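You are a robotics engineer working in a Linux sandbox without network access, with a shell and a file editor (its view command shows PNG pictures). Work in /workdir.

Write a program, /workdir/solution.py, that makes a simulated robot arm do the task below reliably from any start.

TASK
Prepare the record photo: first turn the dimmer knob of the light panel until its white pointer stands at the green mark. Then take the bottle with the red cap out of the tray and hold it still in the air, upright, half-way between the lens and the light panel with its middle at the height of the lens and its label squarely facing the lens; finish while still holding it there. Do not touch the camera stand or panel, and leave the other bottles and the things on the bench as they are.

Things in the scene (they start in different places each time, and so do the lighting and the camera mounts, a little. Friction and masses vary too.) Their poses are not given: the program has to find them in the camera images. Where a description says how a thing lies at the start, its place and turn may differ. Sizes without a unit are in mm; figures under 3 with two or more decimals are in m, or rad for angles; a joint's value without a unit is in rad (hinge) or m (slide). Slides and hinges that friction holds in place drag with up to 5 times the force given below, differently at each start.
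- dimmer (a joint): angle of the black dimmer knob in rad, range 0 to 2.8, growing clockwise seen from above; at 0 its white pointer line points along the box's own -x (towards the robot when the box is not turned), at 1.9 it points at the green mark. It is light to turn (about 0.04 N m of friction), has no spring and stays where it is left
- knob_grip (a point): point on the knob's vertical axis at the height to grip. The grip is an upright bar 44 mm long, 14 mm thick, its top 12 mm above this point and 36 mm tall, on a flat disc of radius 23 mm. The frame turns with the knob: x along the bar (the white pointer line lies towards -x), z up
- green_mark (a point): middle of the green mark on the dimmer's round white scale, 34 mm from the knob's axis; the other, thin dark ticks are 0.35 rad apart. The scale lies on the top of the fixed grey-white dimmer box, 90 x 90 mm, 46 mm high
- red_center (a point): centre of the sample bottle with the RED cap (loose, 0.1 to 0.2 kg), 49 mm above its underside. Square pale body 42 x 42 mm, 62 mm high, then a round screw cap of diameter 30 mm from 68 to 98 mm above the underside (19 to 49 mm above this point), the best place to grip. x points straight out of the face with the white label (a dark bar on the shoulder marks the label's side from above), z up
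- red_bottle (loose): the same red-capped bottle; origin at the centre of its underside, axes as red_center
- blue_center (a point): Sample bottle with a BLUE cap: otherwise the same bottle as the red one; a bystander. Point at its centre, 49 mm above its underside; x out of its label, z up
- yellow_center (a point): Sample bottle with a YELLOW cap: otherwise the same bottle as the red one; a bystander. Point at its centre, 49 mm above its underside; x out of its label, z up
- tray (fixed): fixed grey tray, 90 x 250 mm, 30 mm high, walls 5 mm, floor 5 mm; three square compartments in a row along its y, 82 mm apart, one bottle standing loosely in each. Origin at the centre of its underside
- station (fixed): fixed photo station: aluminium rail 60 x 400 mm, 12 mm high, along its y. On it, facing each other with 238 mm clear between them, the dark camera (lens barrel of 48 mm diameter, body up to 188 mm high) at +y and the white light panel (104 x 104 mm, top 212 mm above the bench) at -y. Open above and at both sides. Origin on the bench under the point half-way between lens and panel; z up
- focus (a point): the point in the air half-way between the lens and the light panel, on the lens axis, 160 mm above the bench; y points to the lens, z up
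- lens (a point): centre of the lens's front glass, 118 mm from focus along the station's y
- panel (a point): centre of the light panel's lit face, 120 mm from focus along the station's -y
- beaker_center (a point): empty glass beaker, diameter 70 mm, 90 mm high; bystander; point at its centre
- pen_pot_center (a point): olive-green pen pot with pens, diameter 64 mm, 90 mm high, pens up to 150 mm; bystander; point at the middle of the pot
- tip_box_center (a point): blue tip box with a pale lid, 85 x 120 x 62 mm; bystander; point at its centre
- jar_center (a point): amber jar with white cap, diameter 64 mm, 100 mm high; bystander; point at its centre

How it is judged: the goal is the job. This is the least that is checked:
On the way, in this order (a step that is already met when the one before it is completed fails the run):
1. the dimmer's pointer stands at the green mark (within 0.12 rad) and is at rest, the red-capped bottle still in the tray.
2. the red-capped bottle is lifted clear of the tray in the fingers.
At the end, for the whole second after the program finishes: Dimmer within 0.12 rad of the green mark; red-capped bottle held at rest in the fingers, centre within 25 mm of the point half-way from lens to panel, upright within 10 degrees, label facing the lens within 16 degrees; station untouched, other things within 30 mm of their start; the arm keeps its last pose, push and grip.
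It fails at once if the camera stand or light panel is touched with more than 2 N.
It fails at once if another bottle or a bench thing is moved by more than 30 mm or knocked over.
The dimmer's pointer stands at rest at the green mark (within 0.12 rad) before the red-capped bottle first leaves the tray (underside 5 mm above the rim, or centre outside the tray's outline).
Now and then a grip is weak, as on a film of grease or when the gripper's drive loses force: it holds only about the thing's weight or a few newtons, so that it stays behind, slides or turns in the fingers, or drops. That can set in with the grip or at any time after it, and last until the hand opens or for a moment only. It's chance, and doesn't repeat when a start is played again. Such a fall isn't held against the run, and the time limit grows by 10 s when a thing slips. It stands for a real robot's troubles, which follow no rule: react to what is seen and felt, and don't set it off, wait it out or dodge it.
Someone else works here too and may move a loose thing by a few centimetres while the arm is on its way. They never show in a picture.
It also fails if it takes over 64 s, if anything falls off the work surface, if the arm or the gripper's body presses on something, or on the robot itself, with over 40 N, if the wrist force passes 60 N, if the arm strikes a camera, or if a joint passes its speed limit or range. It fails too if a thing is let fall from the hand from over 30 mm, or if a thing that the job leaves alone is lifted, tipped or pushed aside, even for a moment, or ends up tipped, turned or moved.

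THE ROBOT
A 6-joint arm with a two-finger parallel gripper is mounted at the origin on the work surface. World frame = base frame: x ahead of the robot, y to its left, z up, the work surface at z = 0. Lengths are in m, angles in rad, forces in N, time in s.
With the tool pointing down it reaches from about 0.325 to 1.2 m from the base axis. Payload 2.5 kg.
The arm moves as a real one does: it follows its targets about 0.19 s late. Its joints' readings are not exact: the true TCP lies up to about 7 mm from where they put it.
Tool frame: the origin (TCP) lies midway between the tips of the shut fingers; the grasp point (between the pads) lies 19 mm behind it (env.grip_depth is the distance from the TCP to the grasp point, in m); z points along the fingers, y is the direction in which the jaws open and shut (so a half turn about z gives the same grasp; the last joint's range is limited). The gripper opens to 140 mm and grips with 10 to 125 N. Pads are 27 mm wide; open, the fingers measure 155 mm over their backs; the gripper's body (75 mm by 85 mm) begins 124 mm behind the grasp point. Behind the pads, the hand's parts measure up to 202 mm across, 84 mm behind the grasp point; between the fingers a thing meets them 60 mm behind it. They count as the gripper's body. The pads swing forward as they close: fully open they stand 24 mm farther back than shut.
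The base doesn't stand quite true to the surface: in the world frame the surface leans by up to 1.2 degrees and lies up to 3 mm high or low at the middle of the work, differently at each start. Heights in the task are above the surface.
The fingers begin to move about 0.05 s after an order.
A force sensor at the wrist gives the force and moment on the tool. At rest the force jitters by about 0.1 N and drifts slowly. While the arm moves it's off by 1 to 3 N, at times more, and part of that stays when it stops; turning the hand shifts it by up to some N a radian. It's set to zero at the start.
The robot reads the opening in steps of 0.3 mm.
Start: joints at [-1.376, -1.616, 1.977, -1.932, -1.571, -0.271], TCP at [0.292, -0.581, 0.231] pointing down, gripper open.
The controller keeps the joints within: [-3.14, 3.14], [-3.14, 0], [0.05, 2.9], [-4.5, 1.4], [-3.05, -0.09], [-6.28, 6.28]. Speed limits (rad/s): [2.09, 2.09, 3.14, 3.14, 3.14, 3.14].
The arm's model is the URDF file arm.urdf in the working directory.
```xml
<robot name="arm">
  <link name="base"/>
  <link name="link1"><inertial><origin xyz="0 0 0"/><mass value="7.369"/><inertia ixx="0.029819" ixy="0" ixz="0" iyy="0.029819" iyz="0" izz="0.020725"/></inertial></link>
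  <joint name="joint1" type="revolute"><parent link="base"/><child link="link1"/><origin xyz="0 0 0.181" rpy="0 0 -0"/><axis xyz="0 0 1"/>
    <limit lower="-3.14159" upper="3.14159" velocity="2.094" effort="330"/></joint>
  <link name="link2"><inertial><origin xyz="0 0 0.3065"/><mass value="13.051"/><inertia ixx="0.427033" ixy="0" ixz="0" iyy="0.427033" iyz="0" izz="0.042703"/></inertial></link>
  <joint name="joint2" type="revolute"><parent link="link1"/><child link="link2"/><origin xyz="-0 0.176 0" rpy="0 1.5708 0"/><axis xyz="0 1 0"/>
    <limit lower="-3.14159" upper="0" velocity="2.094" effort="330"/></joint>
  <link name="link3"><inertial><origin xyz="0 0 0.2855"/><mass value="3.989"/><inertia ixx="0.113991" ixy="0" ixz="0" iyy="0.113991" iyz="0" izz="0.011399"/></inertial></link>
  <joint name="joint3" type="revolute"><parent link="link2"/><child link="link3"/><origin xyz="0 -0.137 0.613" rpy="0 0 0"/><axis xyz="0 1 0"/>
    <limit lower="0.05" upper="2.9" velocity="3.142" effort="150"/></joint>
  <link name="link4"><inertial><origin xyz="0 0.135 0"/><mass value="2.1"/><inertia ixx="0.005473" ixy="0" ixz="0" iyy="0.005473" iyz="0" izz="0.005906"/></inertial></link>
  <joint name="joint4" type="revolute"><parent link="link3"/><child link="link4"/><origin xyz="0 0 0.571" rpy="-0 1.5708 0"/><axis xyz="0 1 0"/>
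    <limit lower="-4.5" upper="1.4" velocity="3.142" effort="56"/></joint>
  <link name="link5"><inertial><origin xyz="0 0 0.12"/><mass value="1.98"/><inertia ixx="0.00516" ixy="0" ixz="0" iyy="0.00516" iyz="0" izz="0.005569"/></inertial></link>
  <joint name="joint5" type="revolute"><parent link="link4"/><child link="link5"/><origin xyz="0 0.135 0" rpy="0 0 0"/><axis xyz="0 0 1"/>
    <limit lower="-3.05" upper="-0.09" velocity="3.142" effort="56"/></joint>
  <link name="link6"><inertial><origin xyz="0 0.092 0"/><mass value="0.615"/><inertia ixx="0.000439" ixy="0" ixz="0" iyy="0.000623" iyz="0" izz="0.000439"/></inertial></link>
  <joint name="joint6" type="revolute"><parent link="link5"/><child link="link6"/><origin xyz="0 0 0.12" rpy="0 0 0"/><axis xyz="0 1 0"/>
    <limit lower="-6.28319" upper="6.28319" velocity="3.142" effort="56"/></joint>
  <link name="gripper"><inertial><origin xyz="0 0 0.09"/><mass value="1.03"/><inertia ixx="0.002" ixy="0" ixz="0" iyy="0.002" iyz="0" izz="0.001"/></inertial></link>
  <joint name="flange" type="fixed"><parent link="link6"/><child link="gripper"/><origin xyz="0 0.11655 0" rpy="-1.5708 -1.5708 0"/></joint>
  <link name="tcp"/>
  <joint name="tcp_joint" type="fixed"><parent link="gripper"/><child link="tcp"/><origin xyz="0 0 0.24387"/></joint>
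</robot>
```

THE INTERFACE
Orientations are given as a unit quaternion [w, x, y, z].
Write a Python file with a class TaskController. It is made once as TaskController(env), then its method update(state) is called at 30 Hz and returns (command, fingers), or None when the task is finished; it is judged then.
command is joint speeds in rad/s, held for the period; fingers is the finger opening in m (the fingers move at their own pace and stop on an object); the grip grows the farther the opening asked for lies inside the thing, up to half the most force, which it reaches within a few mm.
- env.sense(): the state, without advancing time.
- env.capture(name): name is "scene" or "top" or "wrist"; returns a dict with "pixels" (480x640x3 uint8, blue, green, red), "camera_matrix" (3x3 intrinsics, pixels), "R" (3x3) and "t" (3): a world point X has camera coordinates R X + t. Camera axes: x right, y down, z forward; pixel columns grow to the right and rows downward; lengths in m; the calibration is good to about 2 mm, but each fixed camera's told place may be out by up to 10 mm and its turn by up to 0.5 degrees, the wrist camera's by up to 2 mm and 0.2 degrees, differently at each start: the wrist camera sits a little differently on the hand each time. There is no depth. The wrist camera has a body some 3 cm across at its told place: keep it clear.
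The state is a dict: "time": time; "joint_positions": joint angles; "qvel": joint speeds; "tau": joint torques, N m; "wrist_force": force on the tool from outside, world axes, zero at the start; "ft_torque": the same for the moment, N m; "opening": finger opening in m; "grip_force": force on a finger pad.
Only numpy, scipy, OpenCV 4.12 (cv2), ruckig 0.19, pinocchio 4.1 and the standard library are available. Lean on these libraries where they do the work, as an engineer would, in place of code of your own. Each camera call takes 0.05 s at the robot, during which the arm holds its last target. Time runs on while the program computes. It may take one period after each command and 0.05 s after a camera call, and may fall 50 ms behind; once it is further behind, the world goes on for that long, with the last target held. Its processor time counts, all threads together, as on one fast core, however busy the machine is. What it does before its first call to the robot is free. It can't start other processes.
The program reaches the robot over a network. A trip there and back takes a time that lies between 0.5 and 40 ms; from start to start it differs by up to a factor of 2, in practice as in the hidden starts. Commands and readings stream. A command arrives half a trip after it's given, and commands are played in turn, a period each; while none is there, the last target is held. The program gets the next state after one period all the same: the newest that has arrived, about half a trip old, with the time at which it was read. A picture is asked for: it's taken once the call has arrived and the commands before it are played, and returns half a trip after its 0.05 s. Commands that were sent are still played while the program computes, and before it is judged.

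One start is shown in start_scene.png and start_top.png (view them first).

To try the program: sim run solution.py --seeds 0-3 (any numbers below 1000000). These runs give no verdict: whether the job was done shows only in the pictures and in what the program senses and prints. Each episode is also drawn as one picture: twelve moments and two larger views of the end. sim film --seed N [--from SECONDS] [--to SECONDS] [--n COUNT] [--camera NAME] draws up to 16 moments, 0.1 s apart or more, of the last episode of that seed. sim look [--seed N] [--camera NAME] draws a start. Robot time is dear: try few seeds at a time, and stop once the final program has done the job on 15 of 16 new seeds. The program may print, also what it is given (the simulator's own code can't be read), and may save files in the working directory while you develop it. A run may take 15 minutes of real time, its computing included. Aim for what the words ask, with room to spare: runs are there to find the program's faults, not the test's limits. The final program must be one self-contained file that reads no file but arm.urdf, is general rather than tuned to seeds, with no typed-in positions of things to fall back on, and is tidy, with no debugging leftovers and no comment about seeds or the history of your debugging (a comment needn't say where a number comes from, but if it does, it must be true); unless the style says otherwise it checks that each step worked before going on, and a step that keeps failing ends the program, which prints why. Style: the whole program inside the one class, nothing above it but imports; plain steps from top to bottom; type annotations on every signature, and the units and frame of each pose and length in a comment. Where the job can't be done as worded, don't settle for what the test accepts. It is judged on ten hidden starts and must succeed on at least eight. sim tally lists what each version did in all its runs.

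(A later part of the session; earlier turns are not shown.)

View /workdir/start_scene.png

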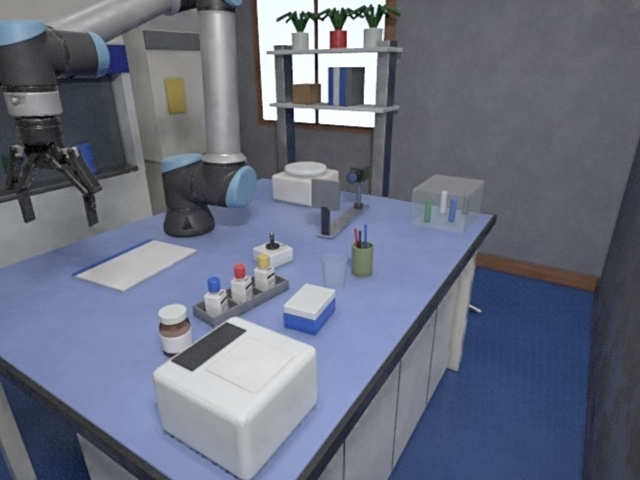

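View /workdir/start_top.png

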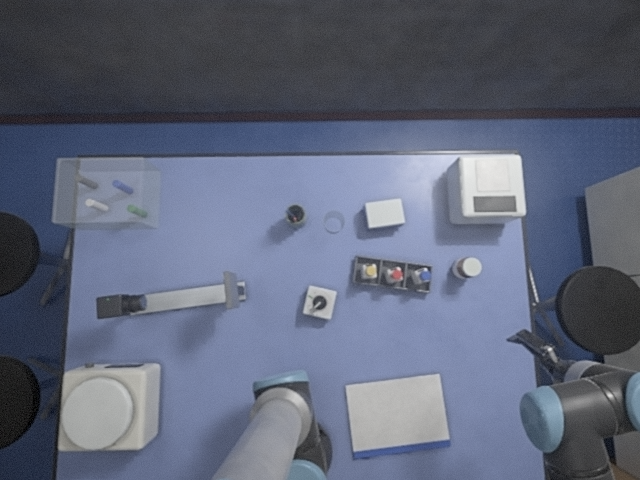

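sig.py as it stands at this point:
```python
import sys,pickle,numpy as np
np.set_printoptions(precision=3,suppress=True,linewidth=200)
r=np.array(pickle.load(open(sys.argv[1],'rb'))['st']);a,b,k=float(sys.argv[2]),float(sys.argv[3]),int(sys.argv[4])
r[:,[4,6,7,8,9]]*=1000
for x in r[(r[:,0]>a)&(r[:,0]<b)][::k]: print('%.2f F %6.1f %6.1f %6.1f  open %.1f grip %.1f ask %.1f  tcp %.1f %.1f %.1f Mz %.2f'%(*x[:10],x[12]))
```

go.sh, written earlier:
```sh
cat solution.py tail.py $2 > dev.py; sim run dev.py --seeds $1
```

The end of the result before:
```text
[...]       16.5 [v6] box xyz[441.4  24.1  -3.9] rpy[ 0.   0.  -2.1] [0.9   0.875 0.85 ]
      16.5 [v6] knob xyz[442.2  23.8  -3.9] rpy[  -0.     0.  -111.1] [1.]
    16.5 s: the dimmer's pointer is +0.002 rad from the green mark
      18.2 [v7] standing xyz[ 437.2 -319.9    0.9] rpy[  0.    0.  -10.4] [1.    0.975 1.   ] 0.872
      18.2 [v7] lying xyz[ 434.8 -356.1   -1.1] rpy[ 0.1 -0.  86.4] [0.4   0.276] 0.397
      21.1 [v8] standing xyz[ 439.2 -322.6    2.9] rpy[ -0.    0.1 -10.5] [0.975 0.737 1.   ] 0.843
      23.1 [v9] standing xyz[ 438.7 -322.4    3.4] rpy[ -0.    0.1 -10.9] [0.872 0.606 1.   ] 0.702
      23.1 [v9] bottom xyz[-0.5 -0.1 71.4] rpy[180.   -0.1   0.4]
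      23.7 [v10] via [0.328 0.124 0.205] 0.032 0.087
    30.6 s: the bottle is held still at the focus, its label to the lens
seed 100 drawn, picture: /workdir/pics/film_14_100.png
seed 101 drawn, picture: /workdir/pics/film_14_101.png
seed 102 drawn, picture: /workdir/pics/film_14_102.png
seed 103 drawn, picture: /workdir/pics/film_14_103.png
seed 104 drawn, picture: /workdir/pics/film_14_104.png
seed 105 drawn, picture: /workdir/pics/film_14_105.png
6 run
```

```bash
cd /workdir; cat > mkinj.sh <<'E'
cat > inj.py <<F

_B2=TaskController
class TaskController(_B2):
    t0=None
    def present_bottle(s,held):
        if s.t0 is None: s.t0=s.state['time']
        return (yield from super().present_bottle(held))
    def report(s,m):
        super().report(m)
        if 'focus' in m: s.capture('scene'); s.capture('top')
    def update(s,st):
        r=super().update(st)
        if r is not None and s.t0 is not None and $1<st['time']-s.t0<$1+$2: return r[0],$3
        return r
F
E
bash mkinj.sh 3.2 0.4 0.036; bash go.sh 110-111 inj.py > o.txt; grep -vE "spot|cap room|held xyz|top station|box|knob xyz" o.txt
```

```text
seed 110: ran (41.93 s, 1.27 s of it while the program computed)
  peaks (forces smoothed over 0.04 s; joint_speed as a share of its limit): {'wrist_N': 8.3, 'joint_speed': 0.59}
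  printed:
    d/run_1799217143721.pkl
      5.4 [v3] station xyz[484.3 389.6  -3.4] rpy[ 0.1 -0.4  0.7] [1.    0.867 0.65  0.562]
    7.9 s: the dimmer's pointer is -1.372 rad from the green mark
      7.9 [v5] grip 0.020 0.074 0.000 0.014 [0.02 0.02 0.02 0.02 0.02 0.02 0.02 0.02 0.02 0.02]
    17.1 s: the dimmer's pointer is -0.002 rad from the green mark
      19.0 [v7] standing xyz[ 433.7 -347.4   -2.6] rpy[  0.1  -0.1 -15.5] [0.85 1.   0.9 ] 0.796
      19.0 [v7] lying xyz[ 444.9 -314.3   -2.3] rpy[  -0.    -0.  -104.9] [0.375 0.25 ] 0.574
      21.5 [v8] standing xyz[ 433.2 -348.4   -3.6] rpy[  0.2  -0.1 -15.1] [0.675 0.763 1.   ] 0.788
      23.5 [v9] standing xyz[ 433.2 -348.8   -2. ] rpy[  0.1   0.  -15.3] [0.6   0.727 1.   ] 0.693
      23.5 [v9] bottom xyz[ 0.3  0.1 70.4] rpy[-179.9   -0.     0.1]
      24.1 [v10] via [0.358 0.295 0.204] 0.036 0.113
    25.0 s: the bottle is slipping: putting it down to grip it again
      28.7 [v12] standing xyz[ 434.2 -350.1   -2.4] rpy[  0.1  -0.1 -15.9] [0.7   0.975 1.   ] 0.793
      28.7 [v12] lying xyz[ 444.5 -319.1   -2. ] rpy[  -0.1   -0.  -108.5] [0.35  0.344] 0.440
      30.7 [v13] standing xyz[ 432.6 -349.9   -4.2] rpy[  0.2  -0.1 -15.4] [0.75  0.769 1.   ] 0.797
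      32.8 [v14] standing xyz[ 432.6 -350.3   -2.6] rpy[  0.1  -0.  -15.3] [0.625 0.727 1.   ] 0.694
      32.8 [v14] bottom xyz[ 0.2  0.2 70.4] rpy[-179.9    0.    -0.1]
      33.4 [v15] via [0.357 0.294 0.204] 0.036 0.114
    40.5 s: the bottle is held still at the focus, its label to the lens
seed 111: ran (31.6 s, 0.89 s of it while the program computed)
  peaks (forces smoothed over 0.04 s; joint_speed as a share of its limit): {'wrist_N': 7.03, 'joint_speed': 0.59}
  printed:
    d/run_1799217143794.pkl
      5.3 [v3] station xyz[456.2 307.5  -5.6] rpy[-0.1  0.4  4.3] [0.5   0.883 0.533 0.438]
    7.6 s: the dimmer's pointer is -1.269 rad from the green mark
      7.6 [v5] grip 0.020 -0.272 0.000 0.014 [0.02 0.02 0.02 0.02 0.02 0.02 0.02 0.02 0.02 0.02]
    16.6 s: the dimmer's pointer is -0.001 rad from the green mark
      18.2 [v7] standing xyz[ 541.7 -259.8   -0.5] rpy[ -0.   -0.  -25.7] [1. 1. 1.] 0.850
      18.2 [v7] lying xyz[ 529.9 -288.3   -4. ] rpy[-0.  -0.1 72. ] [0.325 0.219] 0.310
      20.7 [v8] standing xyz[ 541.5 -261.     2.7] rpy[  0.    0.  -25.2] [0.8   0.684 1.   ] 0.624
      22.6 [v9] standing xyz[ 541.1 -260.5    2.3] rpy[ -0.1   0.  -25.9] [0.897 0.706 1.   ] 0.570
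      22.6 [v9] bottom xyz[-0.6 -0.3 72.4] rpy[179.9  -0.    0.7]
      23.2 [v10] via [0.324 0.199 0.201] 0.039 0.138
    26.9 s: the bottle has dropped from the fingers
      30.1 [v14] standing xyz[361.6 180.6  -6.6] rpy[-0.   0.  46.8] [0.325 0.    0.   ] -0.002
      30.1 [v14] lying xyz[375.1 149.8  -5.4] rpy[  0.    0.1 112.4] [0.8   0.781] 0.926
    30.1 s: the bottle lies on its side: standing it up
      30.1 [v14] stand xyz[382.  133.2  16.6] rpy[180.   43.  112.4] 0.000 xyz[430.  -40.   25.4] rpy[180.  -47.  112.4] 0.020
    Stopped at 30.1 s: there is no room for the hand to stand the bottle up
seed 110 drawn, picture: /workdir/pics/film_16_110.png
seed 111 drawn, picture: /workdir/pics/film_16_111.png
2 run
```

```bash
cd /workdir; grep -E "held xyz" o.txt | head -4; python sig.py d/run_1799217143721.pkl 23.9 27.5 2;  python -c "
import pickle,cv2,numpy as np
r=pickle.load(open('d/run_1799217143721.pkl','rb'));q=pickle.load(open('d/run_1799217143794.pkl','rb'))
v=r['views'];z=lambda im:cv2.resize(im,(640,480),interpolation=cv2.INTER_CUBIC)
cv2.imwrite('m0.png',np.vstack([np.hstack([z(v[10]['pixels'][180:360,160:400]),z(v[11]['pixels'][180:360,160:400]),z(v[-2]['pixels'][120:270,230:430])]),np.hstack([q['views'][13]['pixels'],q['views'][14]['pixels'],v[-1]['pixels']])]))"
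```

View /workdir/m0.png

```text
      24.1 [v10] held xyz[ 0.3  0.6 70.4] rpy[-179.9   -0.     0.3] [1.] 46.399
      25.0 [v11] held xyz[ 2.9  1.7 70.4] rpy[-179.9   -0.     1. ] [1.] 22.509
      33.4 [v15] held xyz[ 0.3  0.6 70.4] rpy[-179.9    0.    -0.3] [1.] 61.179
      34.3 [v16] held xyz[ 0.4  0.8 70.4] rpy[-179.9    0.    -0.9] [1.] 61.091
23.93 F    1.2    3.9    4.5  open 26.9 grip 61.2 ask 20.0  tcp 433.0 -348.6 68.4 Mz 0.05
24.00 F    1.4    3.8    4.5  open 26.9 grip 61.2 ask 20.0  tcp 433.0 -348.6 68.4 Mz 0.06
24.07 F    1.4    5.1    5.4  open 26.9 grip 61.6 ask 20.0  tcp 433.0 -348.6 68.4 Mz 0.05
24.18 F    1.5    3.9    2.3  open 28.6 grip 23.7 ask 20.0  tcp 433.0 -348.6 68.4 Mz 0.05
24.25 F    1.6    3.8    2.3  open 28.6 grip 23.1 ask 20.0  tcp 433.0 -348.6 68.7 Mz 0.05
24.32 F    1.7    3.8    0.8  open 28.6 grip 23.0 ask 20.0  tcp 433.0 -348.6 70.0 Mz 0.05
24.38 F    1.1    4.0   -1.8  open 28.6 grip 22.7 ask 20.0  tcp 433.0 -348.6 72.3 Mz 0.06
24.45 F    0.6    4.1   -1.7  open 28.6 grip 22.3 ask 20.0  tcp 433.0 -348.6 75.1 Mz 0.06
24.52 F    1.3    4.6   -1.8  open 28.6 grip 21.4 ask 20.0  tcp 433.0 -348.6 77.7 Mz 0.05
24.58 F    1.3    3.8   -0.9  open 28.6 grip 20.4 ask 20.0  tcp 433.0 -348.6 79.5 Mz 0.06
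24.65 F    1.3    3.0   -1.5  open 28.6 grip 19.4 ask 20.0  tcp 433.0 -348.6 80.3 Mz 0.06
24.72 F    1.3    3.6   -1.3  open 28.6 grip 18.5 ask 20.0  tcp 433.0 -348.6 80.4 Mz 0.06
24.78 F    0.9    3.7   -0.9  open 28.6 grip 17.8 ask 20.0  tcp 433.0 -348.6 80.4 Mz 0.06
24.85 F    0.9    3.6   -1.6  open 28.2 grip 22.5 ask 20.0  tcp 433.0 -348.6 80.4 Mz 0.05
24.92 F    1.1    3.5   -1.6  open 28.2 grip 22.5 ask 20.0  tcp 433.0 -348.6 80.4 Mz 0.05
24.98 F    1.2    3.8   -1.5  open 28.2 grip 22.5 ask 20.0  tcp 433.0 -348.6 80.4 Mz 0.05
25.10 F    1.1    3.9   -1.6  open 28.2 grip 22.5 ask 20.0  tcp 433.0 -348.6 80.4 Mz 0.05
25.17 F    1.4    3.5   -1.7  open 28.2 grip 22.5 ask 20.0  tcp 433.0 -348.6 80.4 Mz 0.06
25.23 F    1.2    3.7   -1.6  open 28.2 grip 22.5 ask 20.0  tcp 433.0 -348.6 80.4 Mz 0.05
25.30 F    1.4    3.9   -1.6  open 28.2 grip 22.5 ask 20.0  tcp 433.0 -348.6 80.3 Mz 0.06
25.37 F    1.1    3.9   -1.4  open 28.2 grip 22.5 ask 20.0  tcp 433.0 -348.6 79.9 Mz 0.06
25.43 F    0.9    3.9    0.1  open 28.2 grip 22.6 ask 20.0  tcp 433.0 -348.6 78.9 Mz 0.05
25.50 F    0.5    3.6    2.5  open 28.2 grip 22.8 ask 20.0  tcp 433.0 -348.6 77.5 Mz 0.05
25.57 F    1.1    3.4    2.6  open 28.2 grip 23.2 ask 20.0  tcp 433.0 -348.6 75.8 Mz 0.05
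25.63 F    1.1    3.4    2.5  open 28.2 grip 23.9 ask 20.0  tcp 433.0 -348.6 74.2 Mz 0.06
25.70 F    0.4    3.3    2.3  open 28.2 grip 24.7 ask 20.0  tcp 433.0 -348.6 72.6 Mz 0.05
25.77 F    1.0    3.3    2.3  open 28.2 grip 25.7 ask 20.0  tcp 433.0 -348.6 70.9 Mz 0.05
25.83 F    1.2    3.7    2.7  open 28.2 grip 26.6 ask 20.0  tcp 433.0 -348.6 69.3 Mz 0.05
25.90 F    1.0    3.4    3.2  open 28.2 grip 27.6 ask 20.0  tcp 433.0 -348.6 67.8 Mz 0.06
25.97 F    1.1    3.6    3.0  open 28.2 grip 28.6 ask 20.0  tcp 433.0 -348.6 66.8 Mz 0.05
26.03 F    0.9    3.8    2.5  open 28.6 grip 24.3 ask 20.0  tcp 433.0 -348.6 66.4 Mz 0.05
26.10 F    0.9    4.0    1.9  open 28.6 grip 23.1 ask 20.0  tcp 433.0 -348.6 66.4 Mz 0.04
26.17 F    1.0    3.7    2.3  open 28.6 grip 23.0 ask 20.0  tcp 433.0 -348.6 66.4 Mz 0.05
26.23 F    1.0    3.6    2.5  open 28.6 grip 23.0 ask 20.0  tcp 433.0 -348.6 66.4 Mz 0.05
26.30 F    0.8    3.7    0.2  open 30.9 grip 0.0 ask 46.6  tcp 433.0 -348.6 66.4 Mz 0.05
26.37 F    1.0    3.7    0.1  open 45.5 grip 0.0 ask 46.6  tcp 433.0 -348.6 66.4 Mz 0.06
26.43 F    1.0    3.9    0.0  open 46.5 grip 0.0 ask 46.6  tcp 433.0 -348.6 66.4 Mz 0.05
26.50 F    0.9    3.9    0.0  open 46.5 grip 0.0 ask 46.6  tcp 433.0 -348.6 66.4 Mz 0.06
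26.57 F    1.1    3.9    0.0  open 46.5 grip 0.0 ask 46.6  tcp 433.0 -348.6 66.4 Mz 0.05
26.63 F    1.1    3.9    0.0  open 46.5 grip 0.0 ask 46.6  tcp 433.0 -348.6 66.4 Mz 0.06
26.70 F    1.1    4.0    0.3  open 46.5 grip 0.0 ask 46.6  tcp 433.0 -348.6 66.8 Mz 0.05
26.77 F    1.1    3.9   -0.1  open 46.5 grip 0.0 ask 46.6  tcp 433.0 -348.6 69.5 Mz 0.06
26.83 F    1.2    3.7   -0.5  open 46.5 grip 0.0 ask 46.6  tcp 433.0 -348.6 76.5 Mz 0.05
26.90 F    1.5    3.7   -0.8  open 46.5 grip 0.0 ask 46.6  tcp 433.0 -348.6 88.0 Mz 0.06
26.97 F    2.3    4.2   -1.1  open 46.5 grip 0.0 ask 46.6  tcp 433.0 -348.6 104.0 Mz 0.06
27.03 F    2.6    3.2   -1.5  open 46.5 grip 0.0 ask 46.6  tcp 433.0 -348.6 124.2 Mz 0.05
27.10 F    1.7    3.9   -2.1  open 46.5 grip 0.0 ask 46.6  tcp 433.0 -348.6 146.7 Mz 0.05
27.17 F    1.2    3.4   -1.9  open 46.5 grip 0.0 ask 46.6  tcp 433.0 -348.6 169.7 Mz 0.05
27.23 F    1.0    5.2   -2.0  open 46.5 grip 0.0 ask 46.6  tcp 433.0 -348.6 192.2 Mz 0.05
27.30 F    0.3    4.1   -0.6  open 46.5 grip 0.0 ask 46.6  tcp 433.0 -348.6 212.4 Mz 0.06
27.37 F    0.3    3.5    0.6  open 46.5 grip 0.0 ask 46.6  tcp 433.0 -348.6 228.4 Mz 0.04
27.43 F    0.5    4.2    0.1  open 37.5 grip 0.0 ask 46.6  tcp 433.0 -348.6 239.9 Mz 0.06
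```

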